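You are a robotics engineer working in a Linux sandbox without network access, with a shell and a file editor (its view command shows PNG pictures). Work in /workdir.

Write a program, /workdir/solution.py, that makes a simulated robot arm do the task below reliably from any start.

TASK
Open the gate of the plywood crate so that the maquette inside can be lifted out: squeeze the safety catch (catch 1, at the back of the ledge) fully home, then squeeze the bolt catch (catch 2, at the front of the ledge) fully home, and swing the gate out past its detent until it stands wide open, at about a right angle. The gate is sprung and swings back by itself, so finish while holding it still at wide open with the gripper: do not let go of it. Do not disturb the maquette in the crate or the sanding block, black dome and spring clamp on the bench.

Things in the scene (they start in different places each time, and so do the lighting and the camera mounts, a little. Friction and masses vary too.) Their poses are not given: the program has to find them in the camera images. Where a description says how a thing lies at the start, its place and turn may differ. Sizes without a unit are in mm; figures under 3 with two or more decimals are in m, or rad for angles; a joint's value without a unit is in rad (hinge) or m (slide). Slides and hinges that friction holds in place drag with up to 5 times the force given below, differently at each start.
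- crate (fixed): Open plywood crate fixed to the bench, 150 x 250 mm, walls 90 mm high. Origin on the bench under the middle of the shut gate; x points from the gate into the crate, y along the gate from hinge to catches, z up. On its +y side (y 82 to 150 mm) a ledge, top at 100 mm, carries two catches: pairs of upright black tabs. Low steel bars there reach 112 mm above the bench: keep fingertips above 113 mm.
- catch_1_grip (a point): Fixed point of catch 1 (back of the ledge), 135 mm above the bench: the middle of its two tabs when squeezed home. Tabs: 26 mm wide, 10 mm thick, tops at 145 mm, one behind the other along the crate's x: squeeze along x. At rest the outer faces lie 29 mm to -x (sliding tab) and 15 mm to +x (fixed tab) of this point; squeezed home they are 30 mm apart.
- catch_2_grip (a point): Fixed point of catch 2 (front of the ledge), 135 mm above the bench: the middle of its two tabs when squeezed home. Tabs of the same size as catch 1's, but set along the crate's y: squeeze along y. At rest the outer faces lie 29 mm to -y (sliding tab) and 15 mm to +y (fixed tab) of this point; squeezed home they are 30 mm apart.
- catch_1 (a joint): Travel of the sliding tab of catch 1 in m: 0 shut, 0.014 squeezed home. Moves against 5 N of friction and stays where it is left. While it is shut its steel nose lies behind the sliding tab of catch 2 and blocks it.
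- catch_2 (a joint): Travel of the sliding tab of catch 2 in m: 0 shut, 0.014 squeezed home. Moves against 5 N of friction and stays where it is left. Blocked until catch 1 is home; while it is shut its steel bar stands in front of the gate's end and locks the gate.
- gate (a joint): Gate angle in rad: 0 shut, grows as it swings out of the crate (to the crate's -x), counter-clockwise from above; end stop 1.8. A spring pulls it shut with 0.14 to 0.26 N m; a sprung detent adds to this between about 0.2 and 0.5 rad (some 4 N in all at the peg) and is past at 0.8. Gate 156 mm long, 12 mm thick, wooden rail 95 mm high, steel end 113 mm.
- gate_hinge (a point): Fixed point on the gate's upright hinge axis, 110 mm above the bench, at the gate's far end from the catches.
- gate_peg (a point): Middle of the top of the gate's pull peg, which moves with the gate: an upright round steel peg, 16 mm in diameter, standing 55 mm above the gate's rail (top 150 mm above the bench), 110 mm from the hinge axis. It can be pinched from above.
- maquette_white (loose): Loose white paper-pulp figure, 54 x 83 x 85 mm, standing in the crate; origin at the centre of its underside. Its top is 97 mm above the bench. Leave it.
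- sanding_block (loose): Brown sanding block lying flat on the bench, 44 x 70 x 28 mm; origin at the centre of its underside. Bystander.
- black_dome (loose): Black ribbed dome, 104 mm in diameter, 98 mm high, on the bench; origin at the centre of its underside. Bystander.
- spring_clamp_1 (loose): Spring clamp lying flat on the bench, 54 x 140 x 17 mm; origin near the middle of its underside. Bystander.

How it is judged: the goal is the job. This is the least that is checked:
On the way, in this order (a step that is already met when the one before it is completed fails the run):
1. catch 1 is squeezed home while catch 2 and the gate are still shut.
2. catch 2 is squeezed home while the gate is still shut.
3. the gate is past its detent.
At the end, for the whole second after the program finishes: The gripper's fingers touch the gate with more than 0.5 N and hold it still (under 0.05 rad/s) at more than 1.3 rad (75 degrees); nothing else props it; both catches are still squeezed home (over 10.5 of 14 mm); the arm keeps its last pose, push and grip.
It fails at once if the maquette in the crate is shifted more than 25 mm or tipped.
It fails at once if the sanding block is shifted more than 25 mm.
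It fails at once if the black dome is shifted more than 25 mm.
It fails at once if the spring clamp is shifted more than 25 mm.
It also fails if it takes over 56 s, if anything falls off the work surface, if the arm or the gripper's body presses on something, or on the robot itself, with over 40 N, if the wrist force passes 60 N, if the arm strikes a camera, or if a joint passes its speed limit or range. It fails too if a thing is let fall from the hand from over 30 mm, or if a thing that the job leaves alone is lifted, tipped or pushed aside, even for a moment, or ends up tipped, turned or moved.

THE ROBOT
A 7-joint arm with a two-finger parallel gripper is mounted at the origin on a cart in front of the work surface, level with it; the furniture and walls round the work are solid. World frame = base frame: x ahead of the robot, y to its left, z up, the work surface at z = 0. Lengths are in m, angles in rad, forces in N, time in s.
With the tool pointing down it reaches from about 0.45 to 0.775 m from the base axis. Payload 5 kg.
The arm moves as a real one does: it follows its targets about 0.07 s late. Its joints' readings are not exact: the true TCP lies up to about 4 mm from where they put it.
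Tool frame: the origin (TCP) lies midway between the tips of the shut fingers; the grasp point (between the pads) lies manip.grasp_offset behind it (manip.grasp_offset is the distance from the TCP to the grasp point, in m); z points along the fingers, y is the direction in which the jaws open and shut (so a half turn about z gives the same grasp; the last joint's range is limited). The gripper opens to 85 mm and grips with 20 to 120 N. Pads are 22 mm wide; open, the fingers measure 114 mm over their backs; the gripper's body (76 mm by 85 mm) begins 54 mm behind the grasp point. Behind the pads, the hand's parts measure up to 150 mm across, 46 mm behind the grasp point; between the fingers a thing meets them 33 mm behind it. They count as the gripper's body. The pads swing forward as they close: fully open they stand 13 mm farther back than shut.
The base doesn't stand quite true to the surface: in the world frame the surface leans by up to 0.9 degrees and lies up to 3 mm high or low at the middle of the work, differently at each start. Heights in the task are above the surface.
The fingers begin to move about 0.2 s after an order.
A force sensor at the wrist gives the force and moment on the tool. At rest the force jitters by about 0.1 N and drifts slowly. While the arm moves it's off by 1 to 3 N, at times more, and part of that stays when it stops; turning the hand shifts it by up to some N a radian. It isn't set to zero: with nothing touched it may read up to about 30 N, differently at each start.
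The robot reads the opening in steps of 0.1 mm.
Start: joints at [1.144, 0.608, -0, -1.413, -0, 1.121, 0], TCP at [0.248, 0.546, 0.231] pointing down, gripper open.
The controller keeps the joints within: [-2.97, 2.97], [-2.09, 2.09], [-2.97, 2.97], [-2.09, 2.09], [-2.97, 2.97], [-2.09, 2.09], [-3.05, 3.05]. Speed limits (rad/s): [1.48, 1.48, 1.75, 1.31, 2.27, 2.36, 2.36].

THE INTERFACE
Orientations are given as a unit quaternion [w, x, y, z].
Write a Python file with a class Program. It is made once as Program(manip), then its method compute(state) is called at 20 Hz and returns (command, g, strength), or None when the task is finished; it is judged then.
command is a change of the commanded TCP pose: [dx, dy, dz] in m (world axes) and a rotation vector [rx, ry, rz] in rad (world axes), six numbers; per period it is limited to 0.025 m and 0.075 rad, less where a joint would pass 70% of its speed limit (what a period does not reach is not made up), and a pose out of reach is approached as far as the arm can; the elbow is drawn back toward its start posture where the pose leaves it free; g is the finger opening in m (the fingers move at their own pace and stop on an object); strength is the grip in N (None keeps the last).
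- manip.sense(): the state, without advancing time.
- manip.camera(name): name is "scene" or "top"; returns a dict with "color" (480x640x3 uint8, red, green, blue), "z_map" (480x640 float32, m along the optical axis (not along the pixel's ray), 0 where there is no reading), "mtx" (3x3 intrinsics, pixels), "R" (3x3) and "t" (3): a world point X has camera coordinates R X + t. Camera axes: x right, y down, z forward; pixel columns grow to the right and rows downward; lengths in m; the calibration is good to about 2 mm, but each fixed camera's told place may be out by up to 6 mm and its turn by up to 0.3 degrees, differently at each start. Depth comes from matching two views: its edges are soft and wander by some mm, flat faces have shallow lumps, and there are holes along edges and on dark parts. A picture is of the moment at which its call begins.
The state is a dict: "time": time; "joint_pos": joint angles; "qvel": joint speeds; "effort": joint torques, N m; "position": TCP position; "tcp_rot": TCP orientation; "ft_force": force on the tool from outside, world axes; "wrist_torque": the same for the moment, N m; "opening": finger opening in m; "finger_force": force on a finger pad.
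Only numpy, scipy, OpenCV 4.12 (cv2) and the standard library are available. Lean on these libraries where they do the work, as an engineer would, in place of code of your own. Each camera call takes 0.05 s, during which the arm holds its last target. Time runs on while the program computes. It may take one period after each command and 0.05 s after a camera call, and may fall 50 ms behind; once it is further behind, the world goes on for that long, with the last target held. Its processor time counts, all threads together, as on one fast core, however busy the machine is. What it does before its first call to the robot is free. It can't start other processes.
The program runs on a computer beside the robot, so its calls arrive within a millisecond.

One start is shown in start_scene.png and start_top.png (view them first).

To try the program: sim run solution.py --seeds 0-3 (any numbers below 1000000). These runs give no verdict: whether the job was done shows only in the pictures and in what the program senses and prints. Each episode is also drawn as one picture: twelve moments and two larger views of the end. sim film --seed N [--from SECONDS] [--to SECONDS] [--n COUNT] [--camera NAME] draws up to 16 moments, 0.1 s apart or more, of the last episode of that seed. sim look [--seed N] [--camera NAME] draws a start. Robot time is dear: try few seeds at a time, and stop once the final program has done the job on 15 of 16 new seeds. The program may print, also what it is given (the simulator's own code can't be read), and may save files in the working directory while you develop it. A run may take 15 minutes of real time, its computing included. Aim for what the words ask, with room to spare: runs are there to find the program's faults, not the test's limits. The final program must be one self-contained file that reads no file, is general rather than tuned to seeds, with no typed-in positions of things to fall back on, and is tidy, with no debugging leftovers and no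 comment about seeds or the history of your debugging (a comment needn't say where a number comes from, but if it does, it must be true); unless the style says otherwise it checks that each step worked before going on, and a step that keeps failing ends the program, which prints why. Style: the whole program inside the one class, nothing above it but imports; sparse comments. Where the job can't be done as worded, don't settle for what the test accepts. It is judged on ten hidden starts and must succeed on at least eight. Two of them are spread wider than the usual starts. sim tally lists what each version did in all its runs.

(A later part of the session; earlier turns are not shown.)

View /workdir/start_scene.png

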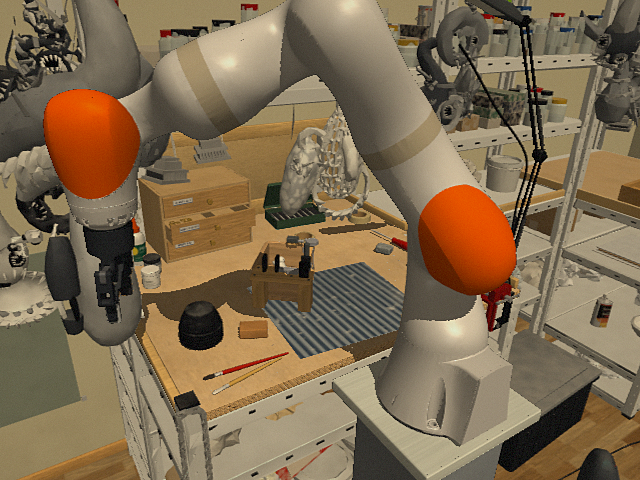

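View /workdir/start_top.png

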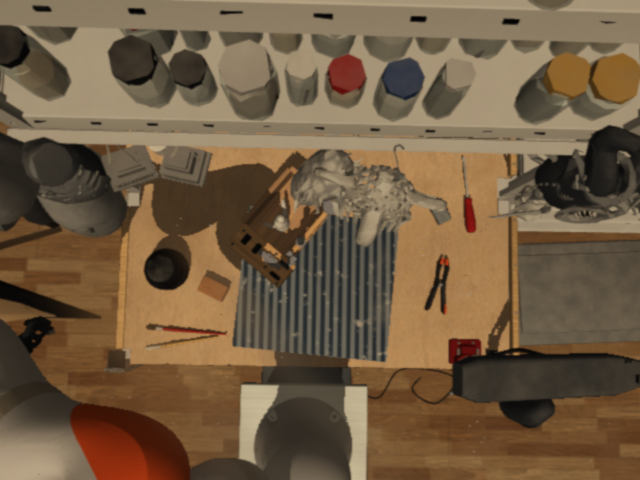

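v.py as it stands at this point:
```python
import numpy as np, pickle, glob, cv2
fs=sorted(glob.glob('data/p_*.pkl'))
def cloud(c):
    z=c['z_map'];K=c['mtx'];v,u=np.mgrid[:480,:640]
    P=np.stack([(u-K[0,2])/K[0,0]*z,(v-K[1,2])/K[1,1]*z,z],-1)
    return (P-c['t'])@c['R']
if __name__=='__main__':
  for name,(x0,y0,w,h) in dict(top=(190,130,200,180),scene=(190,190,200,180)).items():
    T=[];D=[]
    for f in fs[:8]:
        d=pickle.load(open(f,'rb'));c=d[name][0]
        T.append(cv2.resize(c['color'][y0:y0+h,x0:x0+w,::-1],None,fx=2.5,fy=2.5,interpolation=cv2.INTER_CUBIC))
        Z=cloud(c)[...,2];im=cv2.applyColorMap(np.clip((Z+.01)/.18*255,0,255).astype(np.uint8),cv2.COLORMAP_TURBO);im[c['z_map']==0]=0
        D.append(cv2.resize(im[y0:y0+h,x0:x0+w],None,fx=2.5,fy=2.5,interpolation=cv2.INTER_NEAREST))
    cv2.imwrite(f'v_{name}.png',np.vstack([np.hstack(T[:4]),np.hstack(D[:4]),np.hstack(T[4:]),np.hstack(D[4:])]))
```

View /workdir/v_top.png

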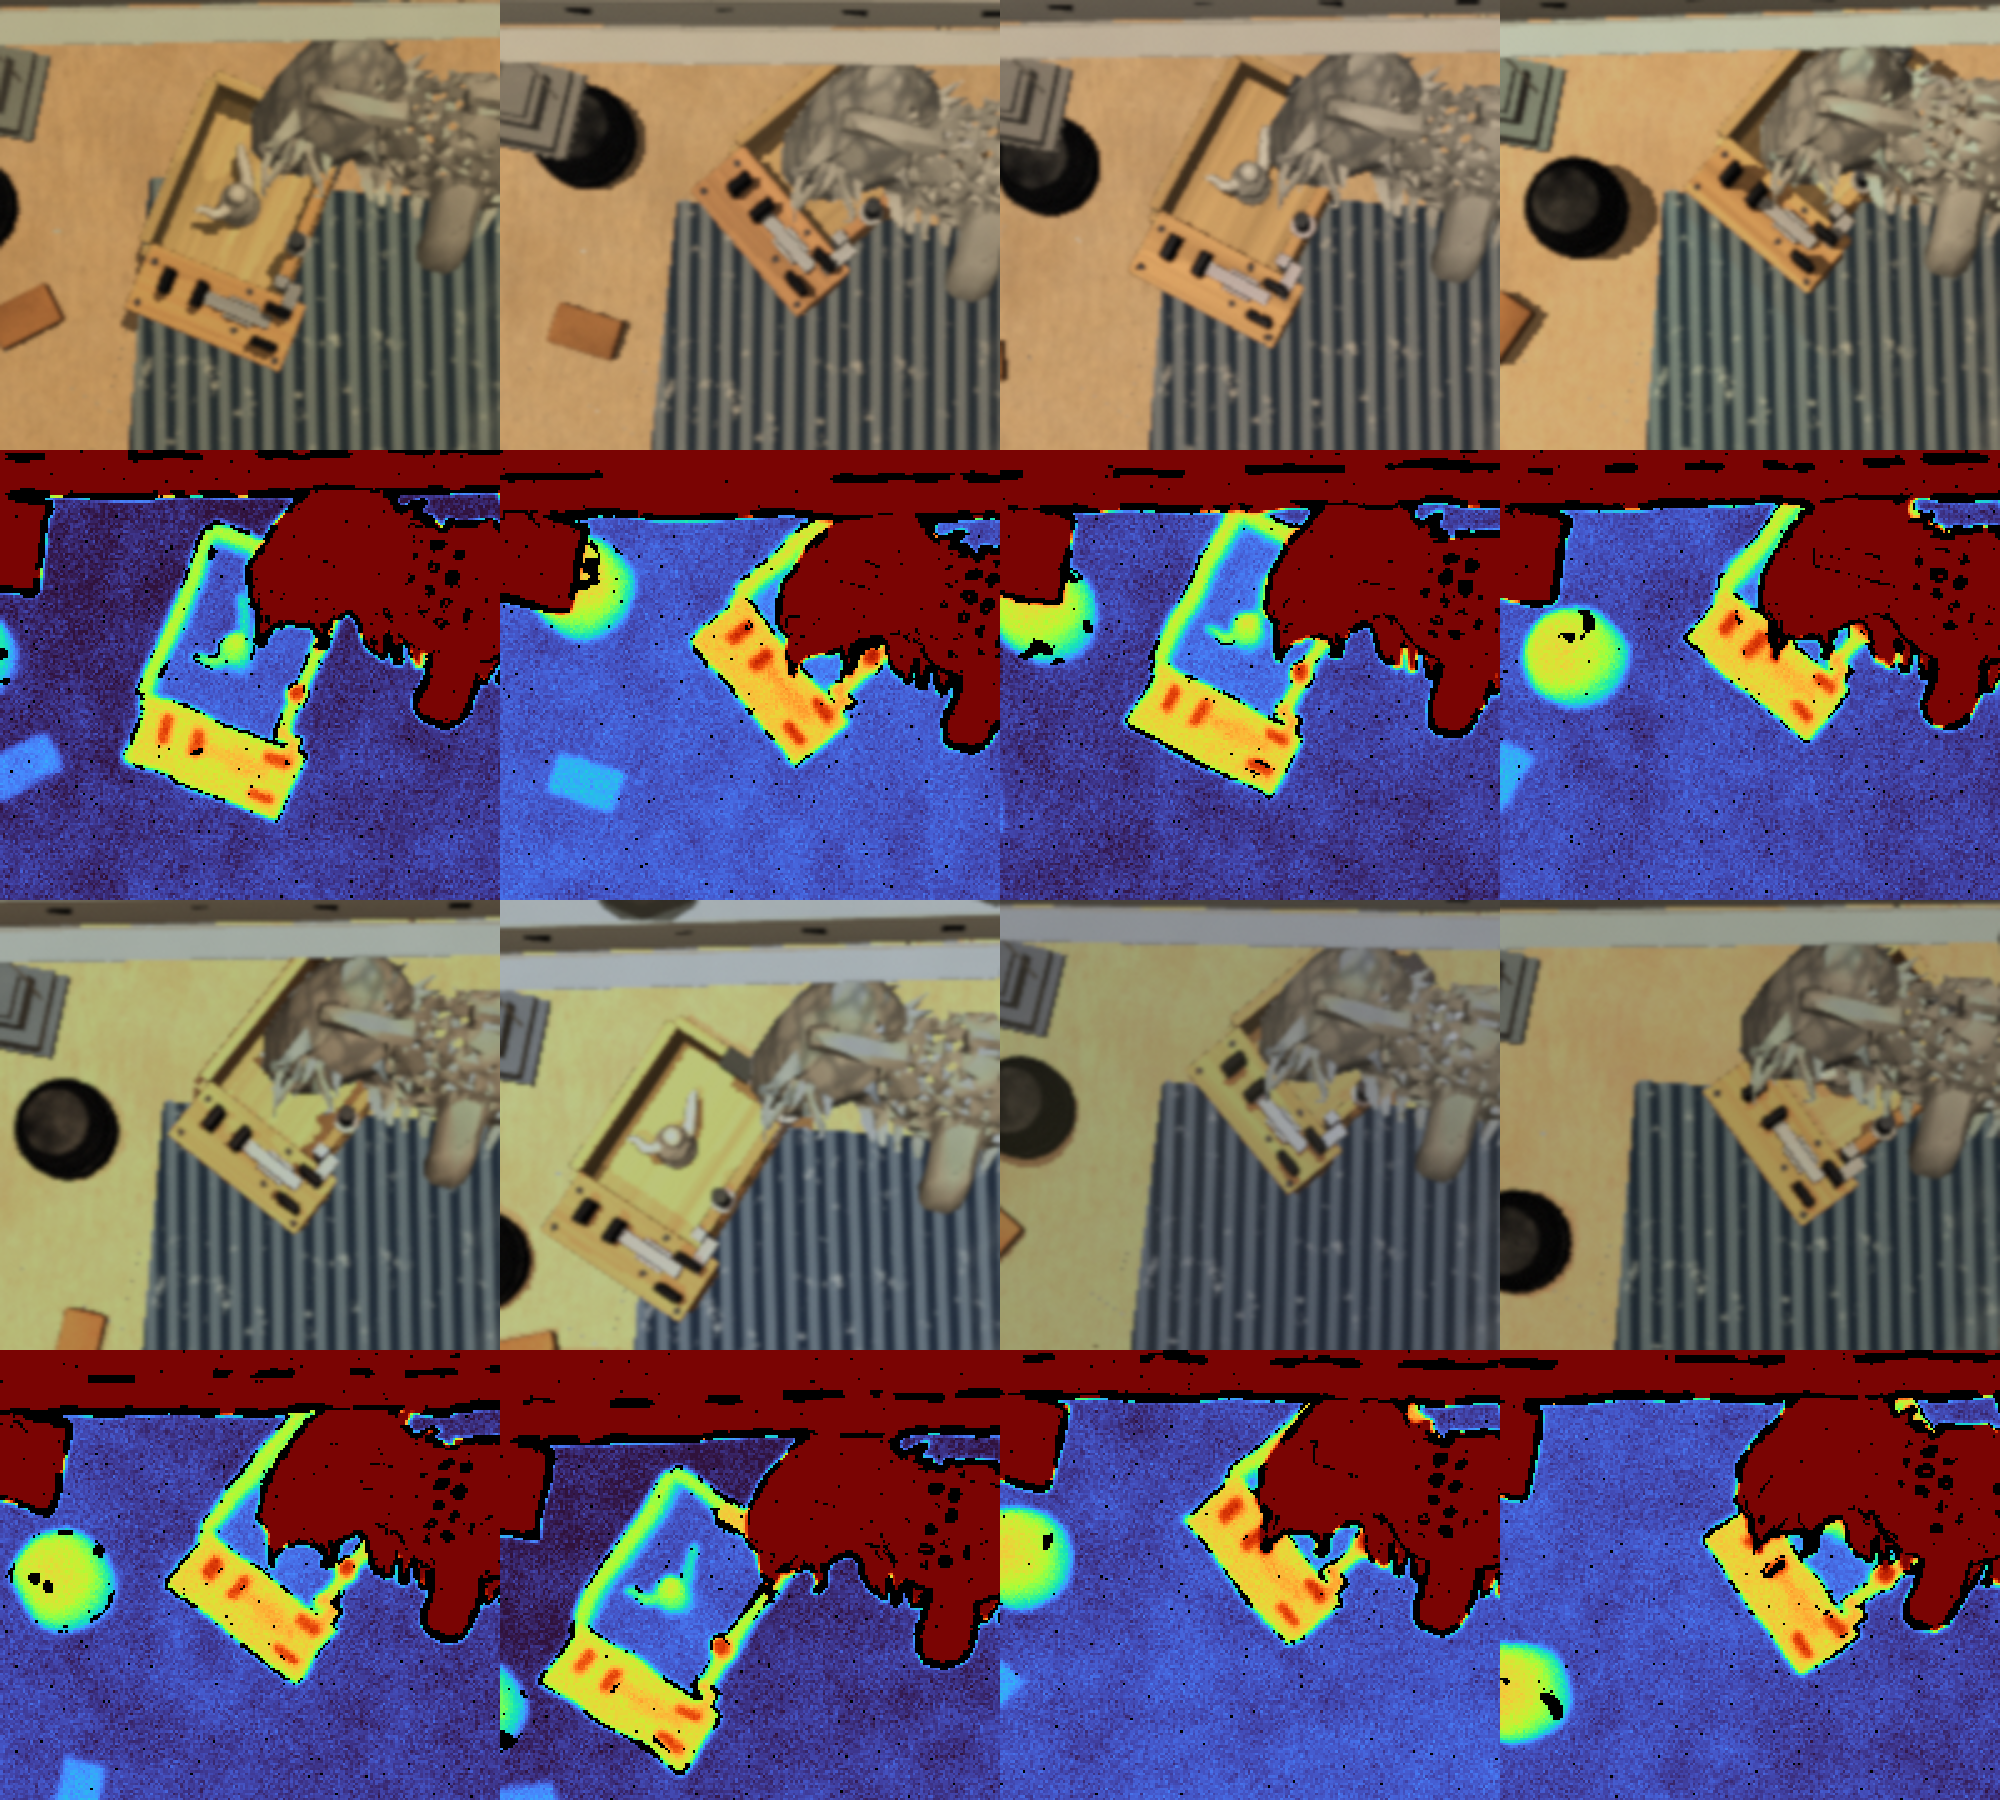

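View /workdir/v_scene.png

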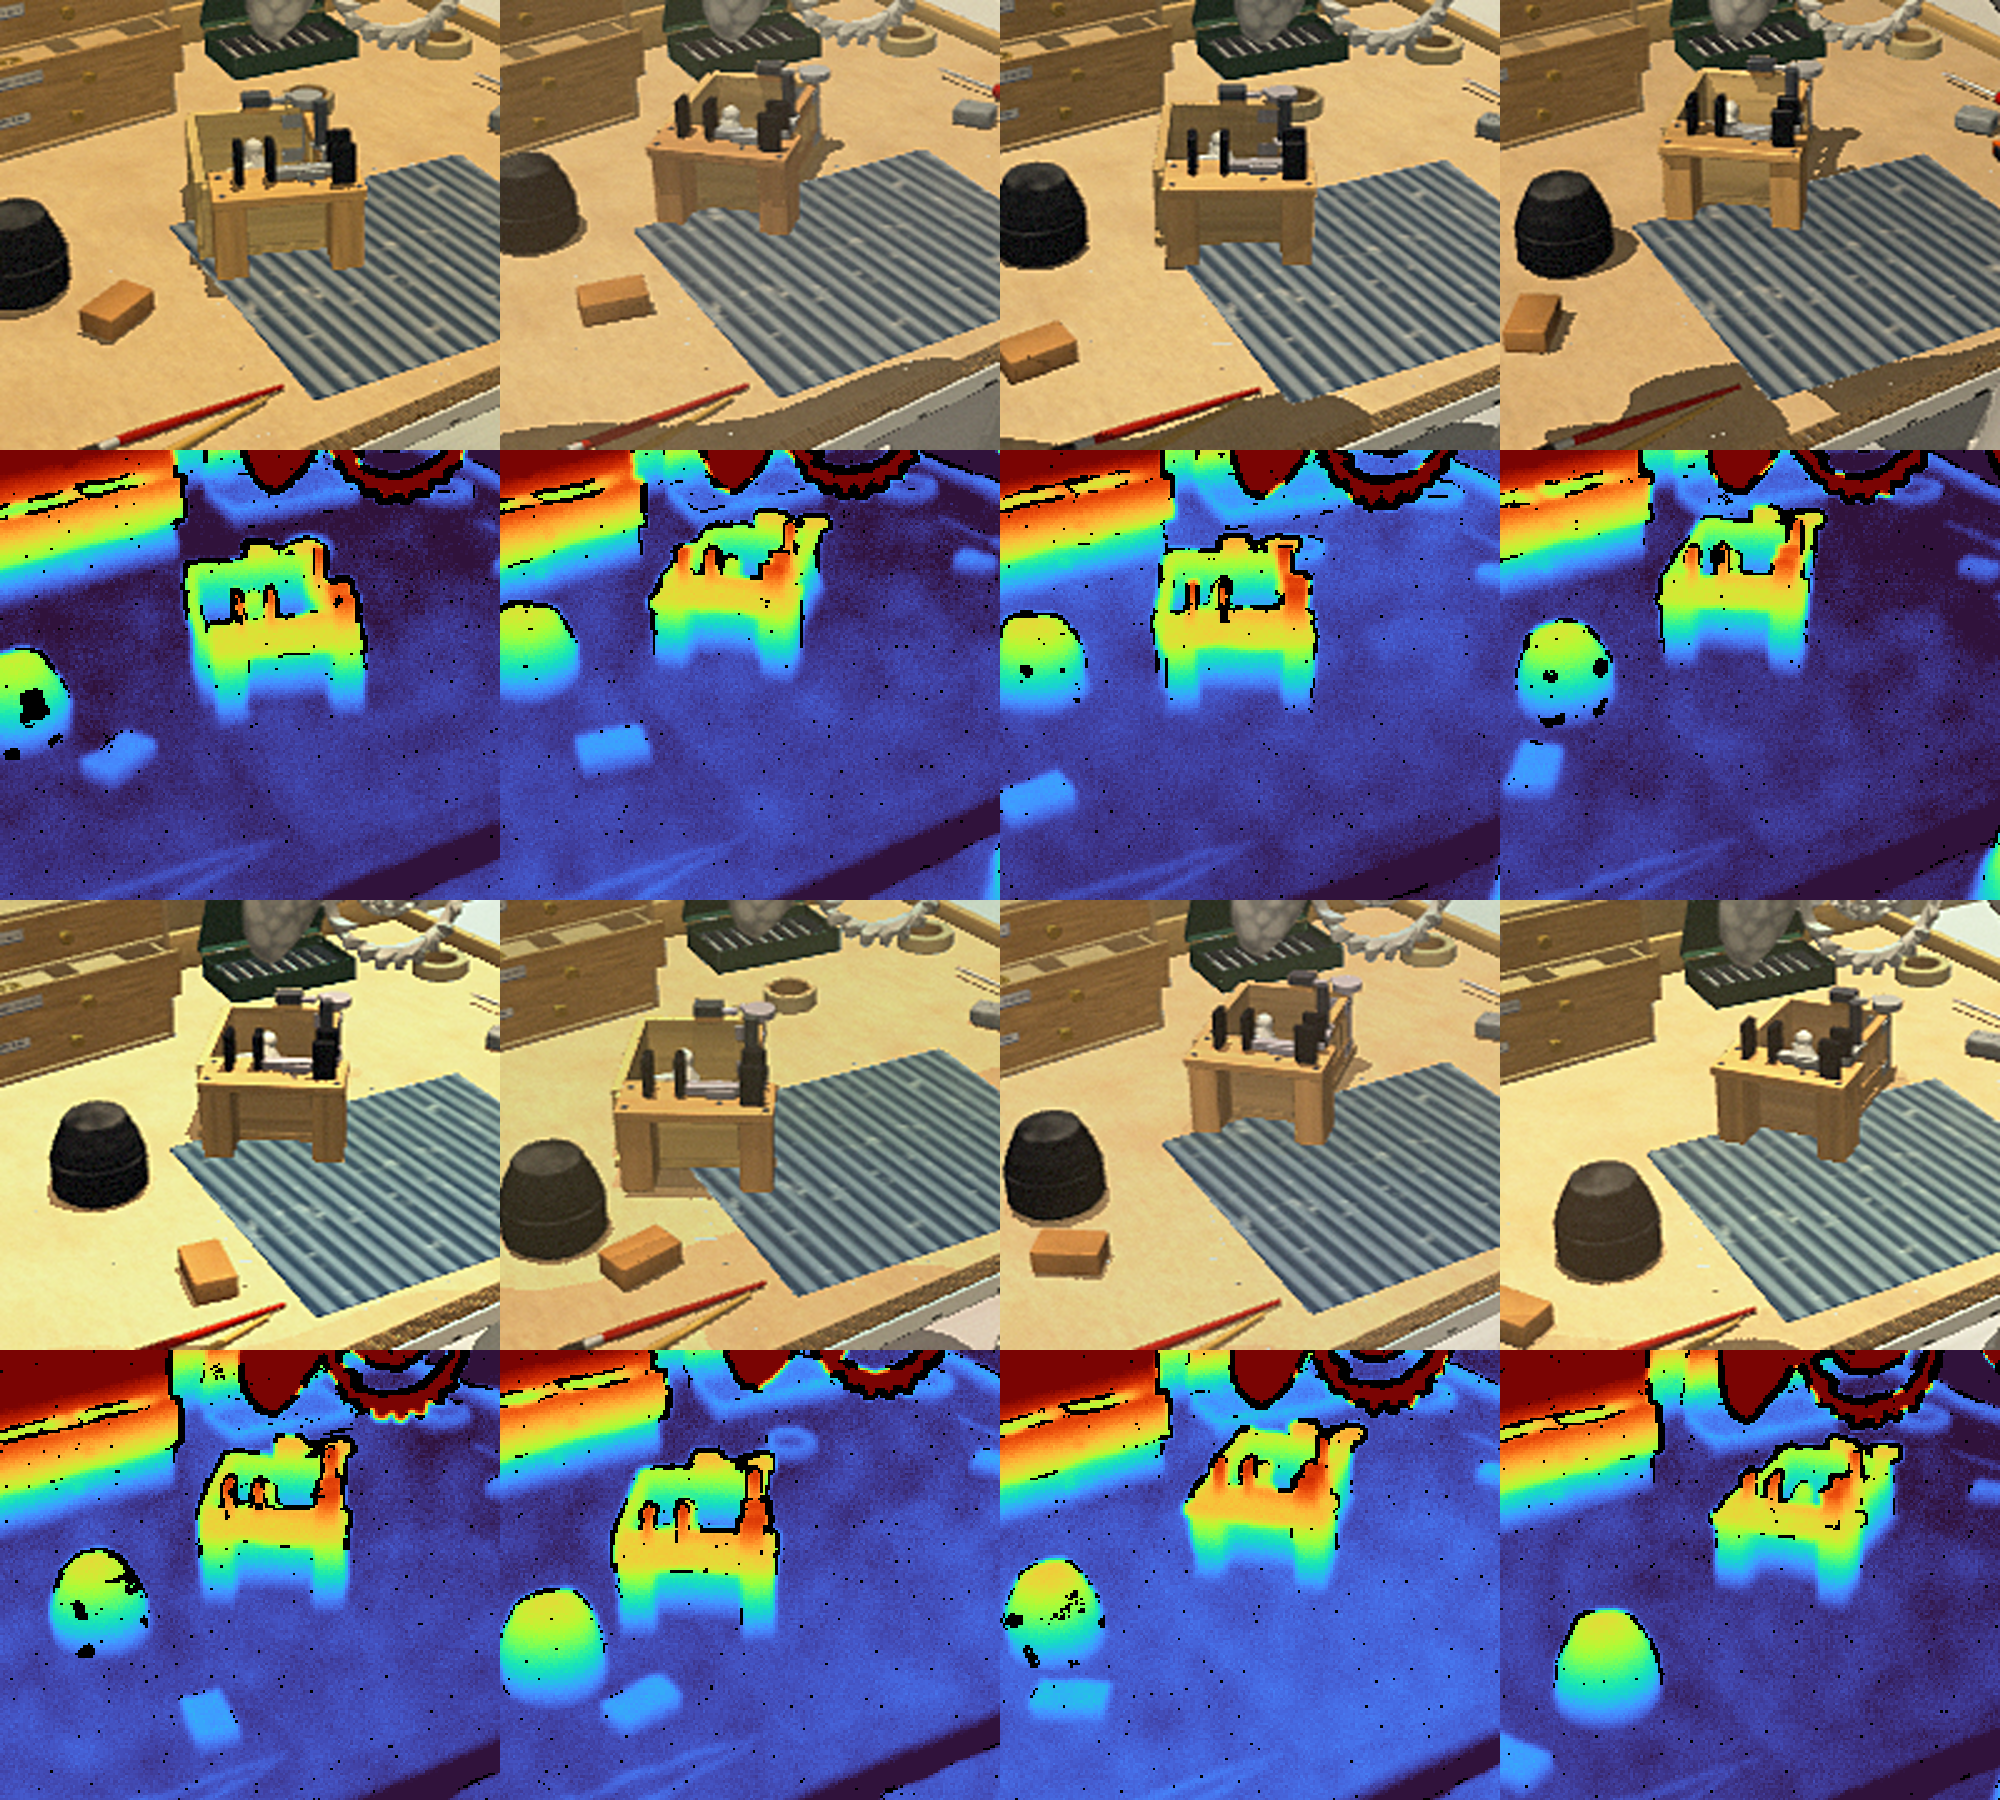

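```bash
cd /workdir; cat > v2.py <<'E'
from v import *
d=pickle.load(open(fs[5],'rb'))
out=[]
for ax in [(1,0,2),(1,2,0),(0,2,1)]:
    im=np.full((700,700,3),255,np.uint8)
    P=np.concatenate([cloud(d[n][0])[d[n][0]['z_map']>0] for n in ('top','scene')]);C=np.concatenate([d[n][0]['color'][d[n][0]['z_map']>0] for n in ('top','scene')])[:,::-1]
    m=(P[:,0]>.2)&(P[:,0]<1.3)&(abs(P[:,1])<.7)&(P[:,2]>-.02)&(P[:,2]<1.3)
    P=P[m];C=C[m]
    if ax[2]==2: o=np.argsort(P[:,2]);C=cv2.applyColorMap(np.clip(P[:,2]*255,0,255).astype(np.uint8)[:,None],cv2.COLORMAP_TURBO)[:,0];u=350-P[:,1]*500;v=700-P[:,0]*500
    elif ax[2]==0:o=np.argsort(-P[:,0]);u=350-P[:,1]*500;v=680-P[:,2]*500
    else:o=np.argsort(-P[:,1]);u=P[:,0]*500;v=680-P[:,2]*500
    im[np.clip(v[o].astype(int),0,699),np.clip(u[o].astype(int),0,699)]=C[o]
    for k in range(0,700,50):
        im[:, k]=im[:,k]*.8; kk=k if ax[2]==2 else k+30; im[kk]=im[kk]*.8
    out.append(im)
cv2.imwrite('a.png',np.hstack(out))
c=d['top'][0]
a=np.mean([x['color'] for x in d['top']],0).astype(np.uint8)[165:305,195:335,::-1]
d2=pickle.load(open(fs[7],'rb'))
b=np.mean([x['color'] for x in d2['scene']],0).astype(np.uint8)[200:310,255:365,::-1]
cv2.imwrite('b.png',np.hstack([cv2.resize(x,(900,900),interpolation=cv2.INTER_CUBIC) for x in (a,b)]))
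for n in ('top','scene'):
    z=np.array([x['z_map'] for x in d[n]]);m=(z>0).all(0);print(np.median(z.std(0)[m]), np.std(np.array([x['color'] for x in d[n]],float),0).mean())
E
python3 v2.py
```

View /workdir/a.png

View /workdir/b.png

```text
0.0017063097 0.2862741334461094
0.0020350122 1.7094038214910376
```

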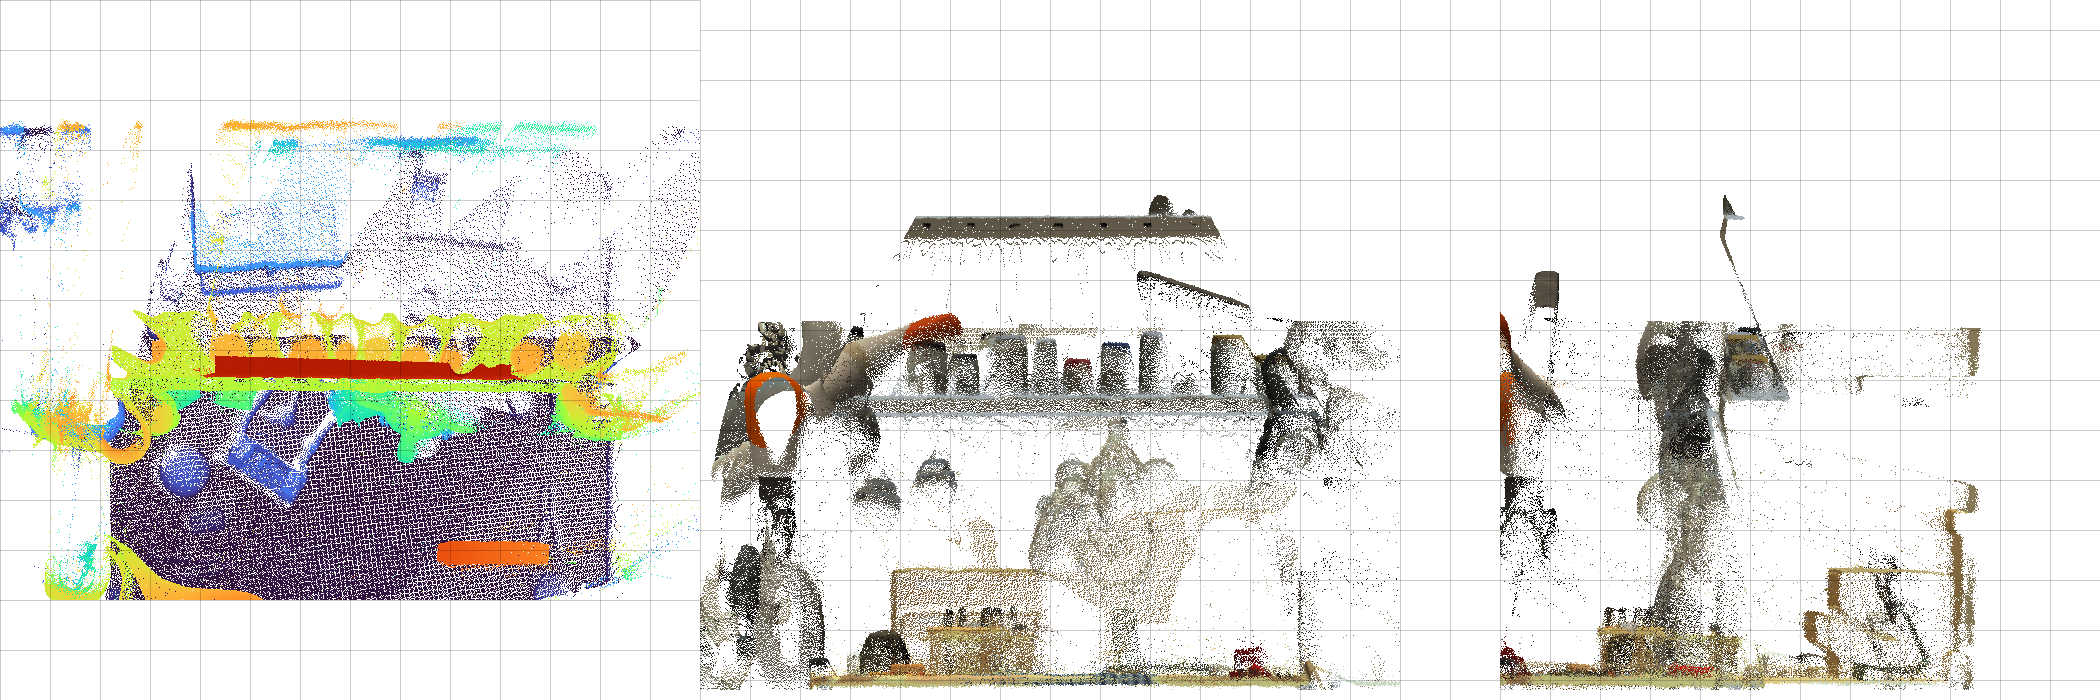

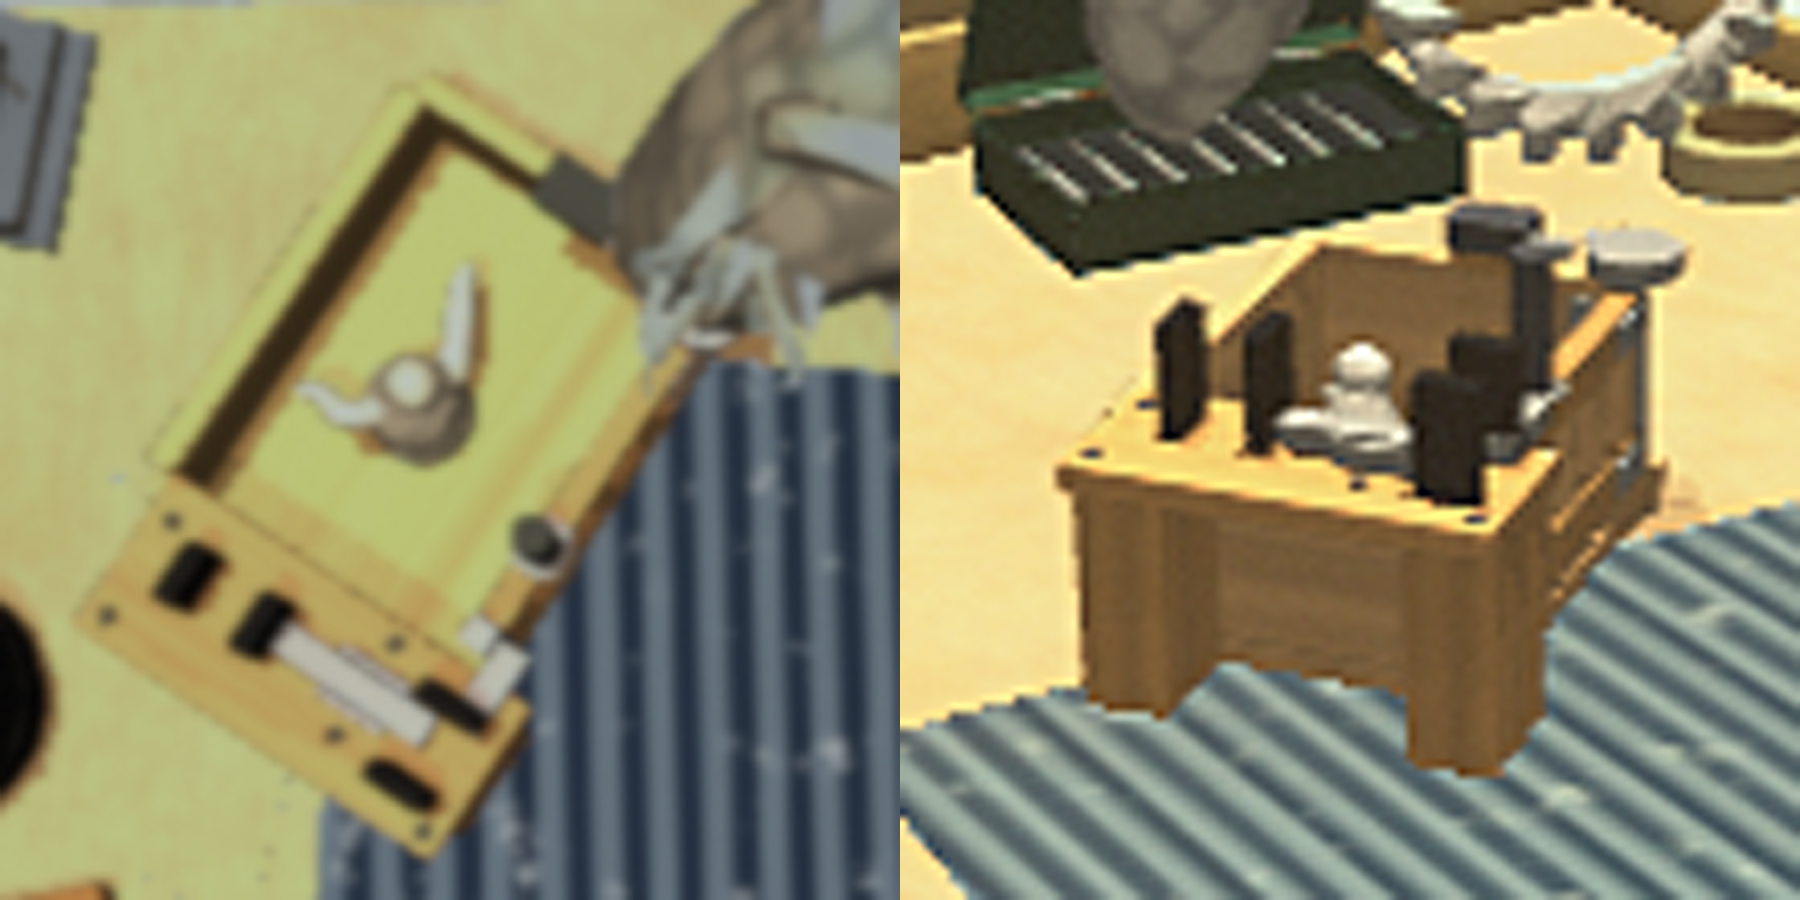

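```bash
cd /workdir; cat > v2.py <<'E'
from v import *
rows=[]
for k in (5,7):
  d=pickle.load(open(fs[k],'rb'))
  out=[]
  for ax in [(1,0,2),(1,2,0),(0,2,1)]:
    im=np.full((700,700,3),255,np.uint8)
    P=np.concatenate([cloud(c)[c['z_map']>0] for n in ('top','scene') for c in d[n]]);C=np.concatenate([c['color'][c['z_map']>0] for n in ('top','scene') for c in d[n]])[:,::-1]
    m=(P[:,0]>.25)&(P[:,0]<.8)&(abs(P[:,1])<.35)&(P[:,2]>.02)&(P[:,2]<.68)
    if ax[2]==2:m&=P[:,2]<.5
    P=P[m];C=C[m]
    if ax[2]==2: o=np.argsort(P[:,2]);C=cv2.applyColorMap(np.clip(P[:,2]*510,0,255).astype(np.uint8)[:,None],cv2.COLORMAP_TURBO)[:,0];u=350-P[:,1]*1000;v=900-P[:,0]*1000
    elif ax[2]==0:o=np.argsort(-P[:,0]);u=350-P[:,1]*1000;v=700-P[:,2]*1000
    else:o=np.argsort(-P[:,1]);u=P[:,0]*1000-200;v=700-P[:,2]*1000
    im[np.clip(v[o].astype(int),0,699),np.clip(u[o].astype(int),0,699)]=C[o]
    for k in range(0,700,100):
        ku=k+(50 if ax[2]!=1 else 0)
        im[:, ku]=im[:,ku]*.6; im[k]=im[k]*.6
        cv2.putText(im,f'{(900-k if ax[2]==2 else 700-k)}',(0,k+14),0,.5,(0,0,0));cv2.putText(im,f'{(ku+200 if ax[2]==1 else 350-ku)}',(ku,690),0,.5,(0,0,0))
    out.append(im)
  rows.append(np.hstack(out))
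cv2.imwrite('a.png',np.vstack(rows))
E
python3 v2.py
cat > kin.py <<'E'
import numpy as np
from scipy.spatial.transform import Rotation as Ro
def fk(q,L=(.36,.42,.40),tool=.3):
    R=np.eye(3);p=np.zeros(3);pts=[]
    ax=['z','y','z','y','z','y','z'];sg=[1,1,1,-1,1,1,1];ln=[L[0],0,L[1],0,L[2],0,tool]
    for a,s,l,x in zip(ax,sg,ln,q):
        R=R@Ro.from_euler(a,s*x).as_matrix();p=p+R[:,2]*l;pts.append(p)
    return p,R,pts
if __name__=='__main__':
    q=[1.144,.6078,0,-1.4132,0,1.1206,0]
    for L in ((.36,.42,.4),(.34,.4,.4)):
        p,R,pts=fk(q,L,0);print(p,R, p[2]-.23132)
E
python3 kin.py
```

View /workdir/a.png

```text
[0.24836976 0.54616867 0.53072109] [[-4.13956639e-01 -9.10296601e-01 -3.04109528e-06]
 [-9.10296601e-01  4.13956639e-01 -6.68741224e-06]
 [ 7.34641021e-06  0.00000000e+00 -1.00000000e+00]] 0.29940109469711806
[0.24364185 0.53577194 0.49430297] [[-4.13956639e-01 -9.10296601e-01 -3.04109528e-06]
 [-9.10296601e-01  4.13956639e-01 -6.68741224e-06]
 [ 7.34641021e-06  0.00000000e+00 -1.00000000e+00]] 0.26298296786324515
```

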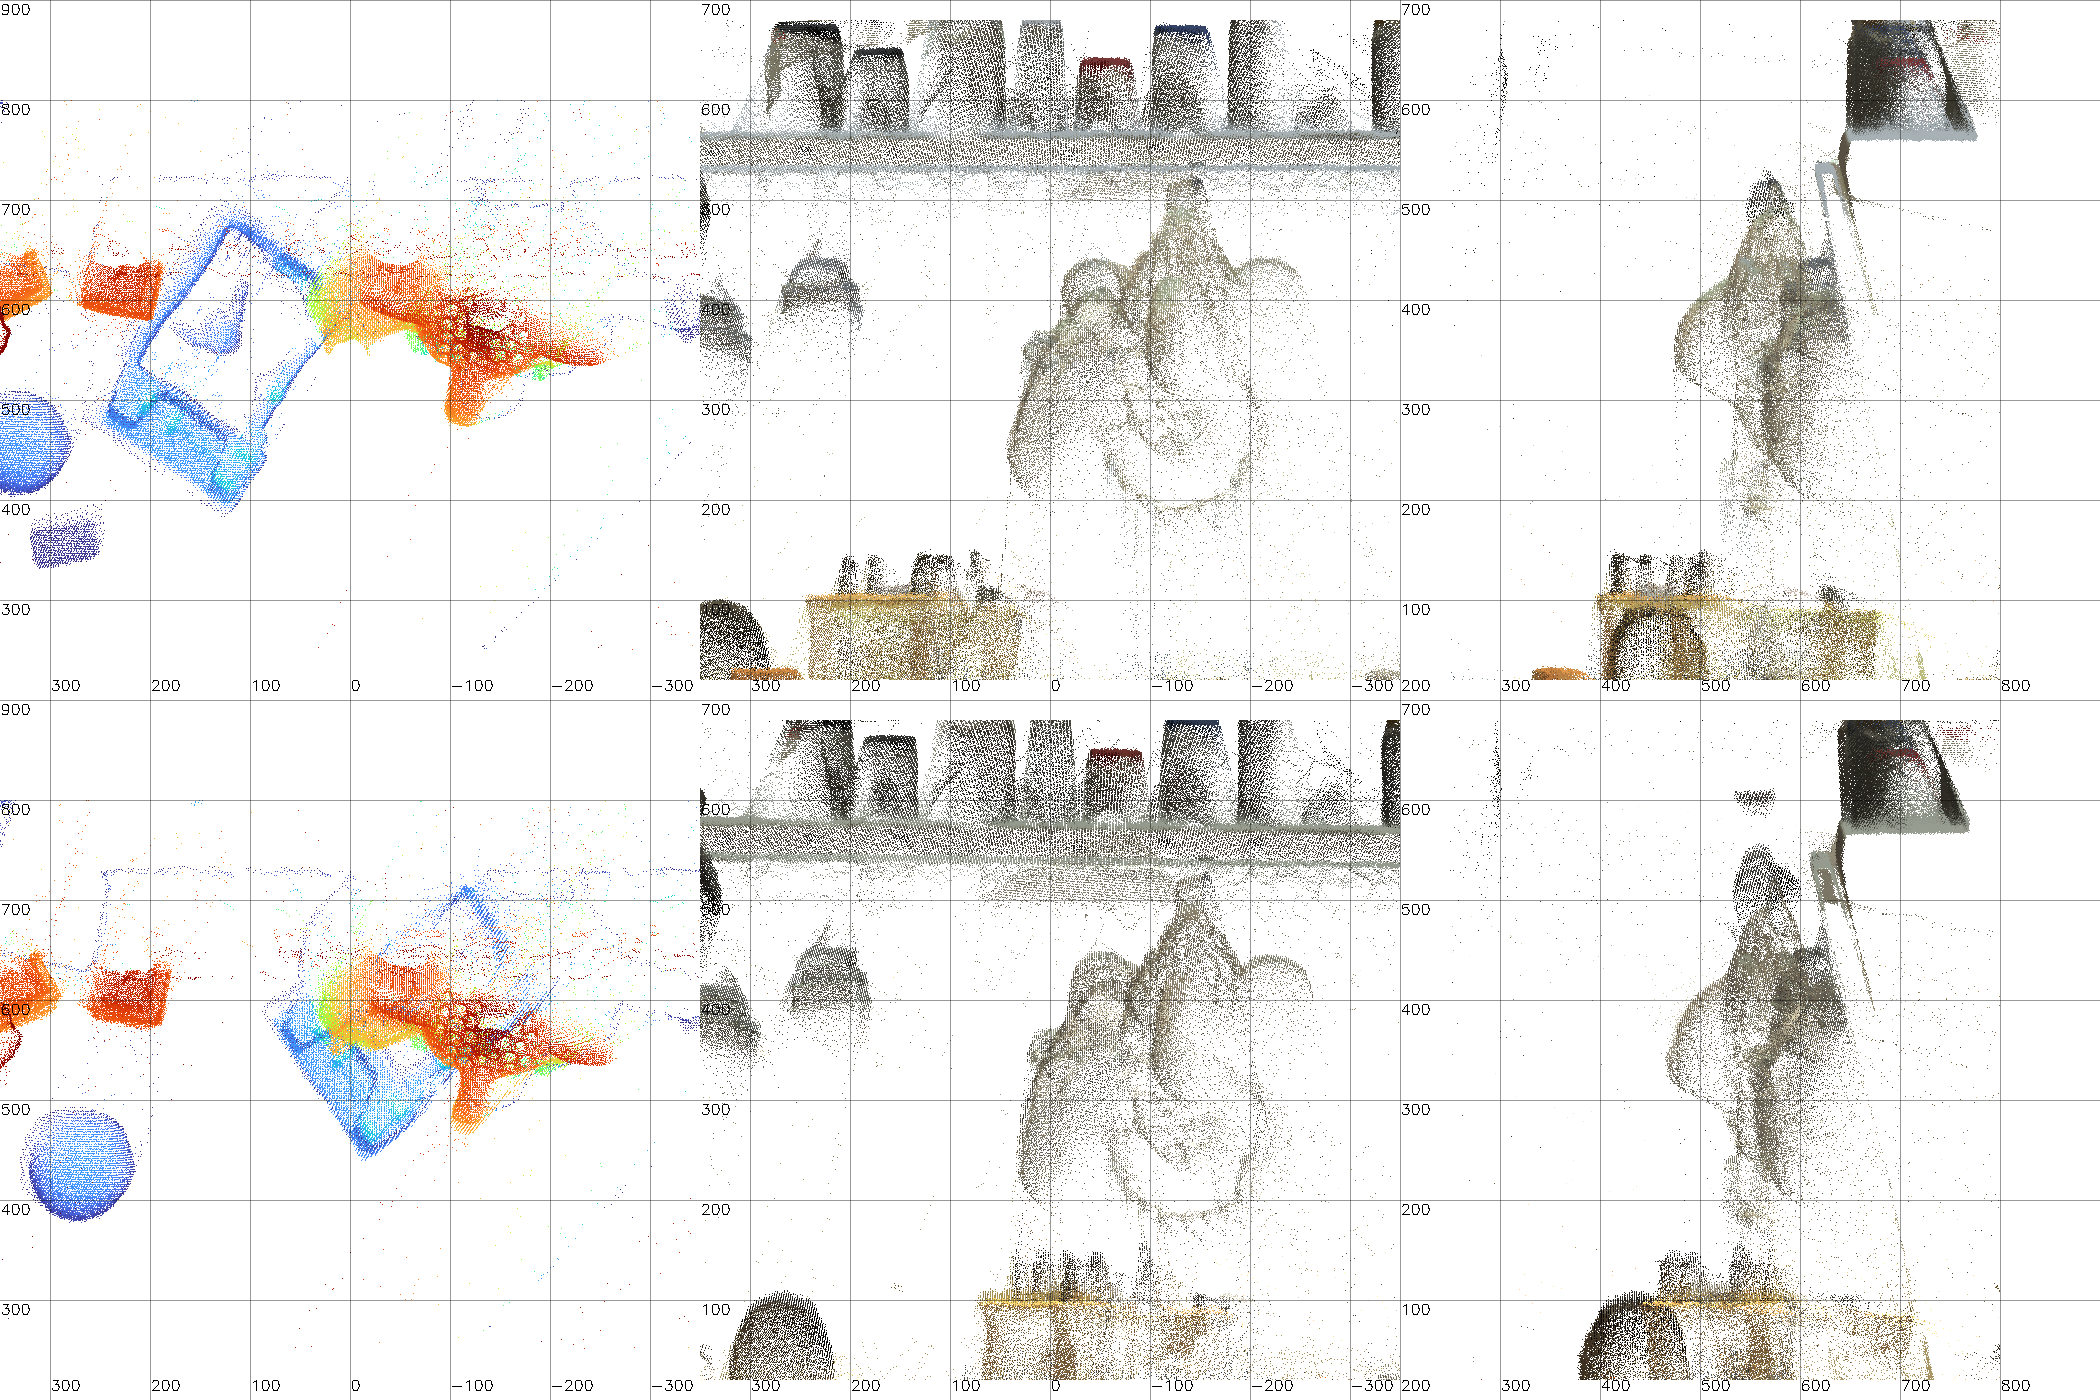

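```bash
cd /workdir; cat > probe2.py <<'E'
import numpy as np
class Program:
    def __init__(s, manip):
        s.m=manip; s.g=s.run()
    def compute(s, st):
        s.st=st
        return next(s.g,None)
    def go(s,p,v,log=False):
        p=np.array(p);n=int(np.linalg.norm(p-s.c)/v/.05)+1;d=(p-s.c)/n;f0=s.st['ft_force']
        for i in range(n):
            s.c=s.c+d
            yield (np.r_[d,0,0,0],.085,20)
            st=s.st
            if log and i%6==0: print(round(st['time'],2),st['position'].round(4),((s.c-st['position'])*1e3).round(1),(st['ft_force']-f0).round(1),st['effort'].round(1))
            if log and (np.linalg.norm(st['ft_force']-f0)>8 or np.linalg.norm(s.c-st['position'])>v*.07+.004):
                print('STOP',st['position'],st['ft_force']-f0);break
        for i in range(8): yield (np.zeros(6),.085,20)
    def run(s):
        s.c=s.st['position'].copy()
        yield from s.go([.42,.35,.19],.2)
        yield from s.go([.45,.1,.19],.2)
        yield from s.go([.5,.12,.19],.1)
        yield from s.go([.5,-.12,.19],.03,True)
        yield from s.go([.5,.12,.19],.1)
        yield from s.go([.62,.12,.19],.02,True)
E
sim run probe2.py --seeds 5; ls pics
```

```text
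seed 5: stopped at 20.43 s: the arm or the gripper's body pressed on something with over 40 N (arm wrist2 on rack_tall_1_c10) (20.43 s)
  peaks (forces smoothed over 0.04 s; joint_speed as a share of its limit): {'wrist_N': 3.82, 'joint_speed': 0.25}
  printed:
    4.45 [0.5    0.1198 0.19  ] [-0.  -1.3  0. ] [0.1 1.3 0.2] [ -4.7 -50.2  -2.8  20.2  -0.5   0.   -0.2]
    4.75 [0.5    0.1115 0.19  ] [-0. -2. -0.] [-0.   1.1  0. ] [ -0.3 -48.9  -1.5  21.   -0.6   0.    0.1]
    5.05 [0.5    0.1025 0.19  ] [-0. -2. -0.] [-0.1  1.1 -0.4] [ -0.4 -48.6  -1.4  21.   -0.6  -0.   -0. ]
    5.35 [0.5    0.0935 0.19  ] [-0. -2. -0.] [ 0.3  0.9 -0.6] [ -0.3 -48.5  -1.4  20.9  -0.6   0.    0. ]
    5.65 [0.5    0.0845 0.19  ] [-0. -2.  0.] [-0.4  0.2 -0.4] [ -0.4 -48.3  -1.3  20.9  -0.6  -0.   -0. ]
    5.95 [0.5    0.0755 0.19  ] [-0. -2. -0.] [-0.4  0.2  0.2] [ -0.4 -48.1  -1.3  20.9  -0.6  -0.    0.1]
    6.25 [0.5    0.0665 0.19  ] [-0. -2. -0.] [-0.1  0.3 -0.3] [ -0.4 -47.9  -1.3  20.9  -0.6   0.1   0. ]
    6.55 [0.5    0.0575 0.19  ] [-0. -2.  0.] [ 0.1  0.1 -0.4] [ -0.3 -47.8  -1.2  20.9  -0.6   0.    0. ]
    6.85 [0.5    0.0485 0.19  ] [-0. -2. -0.] [ 0.5  0.6 -0.8] [ -0.4 -47.7  -1.2  20.9  -0.6  -0.    0.1]
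    7.15 [0.5    0.0395 0.19  ] [-0. -2. -0.] [-0.6  0.3  0.1] [ -0.4 -47.6  -1.2  20.8  -0.6  -0.    0.1]
    7.45 [0.5    0.0305 0.19  ] [-0. -2. -0.] [ 0.  -0.2 -0.1] [ -0.4 -47.5  -1.2  20.9  -0.6   0.    0. ]
    7.75 [0.5    0.0215 0.19  ] [-0. -2. -0.] [-0.   0.5 -0.4] [ -0.4 -47.4  -1.2  20.8  -0.6  -0.    0. ]
    8.05 [0.5    0.0125 0.19  ] [-0. -2. -0.] [ 0.9  0.6 -0.2] [ -0.4 -47.4  -1.1  20.8  -0.6   0.    0.1]
    8.35 [0.5    0.0035 0.19  ] [-0. -2. -0.] [ 0.4  0.5 -0. ] [ -0.4 -47.4  -1.2  20.8  -0.6  -0.    0. ]
    8.65 [ 0.5    -0.0055  0.19  ] [-0. -2. -0.] [ 0.5  0.6 -0.1] [ -0.4 -47.4  -1.1  20.8  -0.6   0.1   0. ]
    8.95 [ 0.5    -0.0145  0.19  ] [-0. -2. -0.] [0.1 0.7 0.2] [ -0.4 -47.4  -1.1  20.8  -0.5  -0.    0.1]
    9.25 [ 0.5    -0.0235  0.19  ] [-0. -2.  0.] [-0.   0.2  0.2] [ -0.4 -47.4  -1.1  20.8  -0.6  -0.    0. ]
    9.55 [ 0.5    -0.0326  0.19  ] [ 0.  -1.9  0. ] [ 0.2  0.2 -0.3] [ -0.4 -47.5  -1.   20.8  -0.6   0.   -0. ]
    9.85 [ 0.5    -0.0415  0.19  ] [-0. -2.  0.] [0.1 0.1 0.3] [ -0.4 -47.6  -1.1  20.8  -0.6   0.    0. ]
    10.15 [ 0.5    -0.0505  0.19  ] [-0. -2. -0.] [0.2 0.3 0.1] [ -0.4 -47.7  -1.1  20.9  -0.5  -0.    0. ]
    10.45 [ 0.5    -0.0595  0.19  ] [-0. -2. -0.] [-0.4  0.8  0. ] [ -0.4 -47.8  -1.1  20.9  -0.6  -0.   -0. ]
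    10.75 [ 0.5    -0.0685  0.19  ] [-0. -2. -0.] [ 0.4  0.6 -0.1] [ -0.4 -47.9  -1.1  20.9  -0.6  -0.    0. ]
    11.05 [ 0.5    -0.0775  0.19  ] [-0. -2.  0.] [0.3 0.5 0.4] [ -0.4 -48.1  -1.1  20.9  -0.6  -0.    0. ]
    11.35 [ 0.5    -0.0865  0.19  ] [-0. -2.  0.] [ 0.3  0.3 -0.2] [ -0.4 -48.2  -1.1  21.   -0.6   0.    0. ]
    11.65 [ 0.5    -0.0955  0.19  ] [-0. -2.  0.] [0.4 0.4 0.4] [ -0.4 -48.5  -1.1  21.   -0.6  -0.    0. ]
    11.95 [ 0.5    -0.1045  0.19  ] [-0. -2. -0.] [ 0.   0.2 -0.1] [ -0.4 -48.7  -1.1  21.1  -0.6  -0.    0. ]
    12.25 [ 0.5    -0.1135  0.19  ] [-0. -2. -0.] [0.5 0.4 0.2] [ -0.4 -48.8  -1.1  21.1  -0.6  -0.    0. ]
    15.7 [0.5001 0.12   0.19  ] [0.9 0.  0. ] [-0.6 -0.1 -0.4] [ -1.3 -46.5  -0.5  23.1  -0.6   0.   -0. ]
    16.0 [0.5057 0.12   0.19  ] [ 1.3 -0.  -0. ] [-0.3 -0.2  0.3] [ -0.7 -50.1  -0.4  21.   -0.6   0.   -0. ]
    16.3 [0.5116 0.12   0.19  ] [1.3 0.  0. ] [0.2 0.  0.2] [ -0.7 -50.8  -0.4  21.2  -0.6   0.   -0. ]
    16.6 [0.5176 0.12   0.19  ] [ 1.3  0.  -0. ] [ 0.   0.5 -0.4] [ -0.7 -51.5  -0.4  21.3  -0.6   0.    0. ]
    16.9 [0.5235 0.12   0.19  ] [1.3 0.  0. ] [-0.2  0.   0.2] [ -0.7 -52.2  -0.5  21.4  -0.6   0.   -0. ]
    17.2 [0.5295 0.12   0.19  ] [ 1.3  0.  -0. ] [ 0.1  0.1 -0.1] [ -0.7 -52.9  -0.5  21.5  -0.6  -0.    0. ]
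    17.5 [0.5354 0.12   0.19  ] [ 1.3  0.  -0. ] [-0.4  0.3  0.4] [ -0.7 -53.6  -0.6  21.6  -0.6   0.    0. ]
    17.8 [0.5414 0.12   0.19  ] [ 1.3  0.  -0. ] [-0.3  0.3 -0.1] [ -0.7 -54.2  -0.6  21.7  -0.6  -0.   -0. ]
    18.1 [0.5473 0.12   0.19  ] [ 1.3 -0.   0. ] [0.  0.3 0.1] [ -0.7 -54.9  -0.7  21.9  -0.6  -0.    0. ]
    18.4 [0.5533 0.12   0.19  ] [ 1.3 -0.  -0. ] [-0.4  0.1  0.4] [ -0.7 -55.7  -0.7  22.   -0.6  -0.    0. ]
    18.7 [0.5592 0.12   0.19  ] [ 1.3 -0.  -0. ] [-0.   0.5  0.1] [ -0.7 -56.3  -0.7  22.1  -0.7   0.   -0. ]
    19.0 [0.5652 0.12   0.19  ] [ 1.3  0.  -0. ] [-0.3  0.5 -0.1] [ -0.7 -57.   -0.7  22.2  -0.6  -0.    0. ]
    19.3 [0.5711 0.12   0.19  ] [ 1.3  0.  -0. ] [0.  0.1 0.2] [ -0.7 -57.7  -0.8  22.3  -0.6   0.    0. ]
    19.6 [0.5771 0.12   0.19  ] [1.3 0.  0. ] [-0.1  0.4  0.1] [ -0.7 -58.4  -0.8  22.4  -0.6   0.   -0. ]
    19.9 [0.583 0.12  0.19 ] [1.3 0.  0. ] [0.  0.3 0. ] [ -0.8 -59.1  -0.8  22.6  -0.6  -0.    0. ]
    20.2 [0.589 0.12  0.19 ] [ 1.3 -0.  -0. ] [-0.3  0.1  0.3] [ -0.7 -59.8  -0.8  22.7  -0.6   0.    0. ]
seed 5 drawn, picture: /workdir/pics/film_9_5.png
1 run
film_9_5.png
```

View /workdir/pics/film_9_5.png

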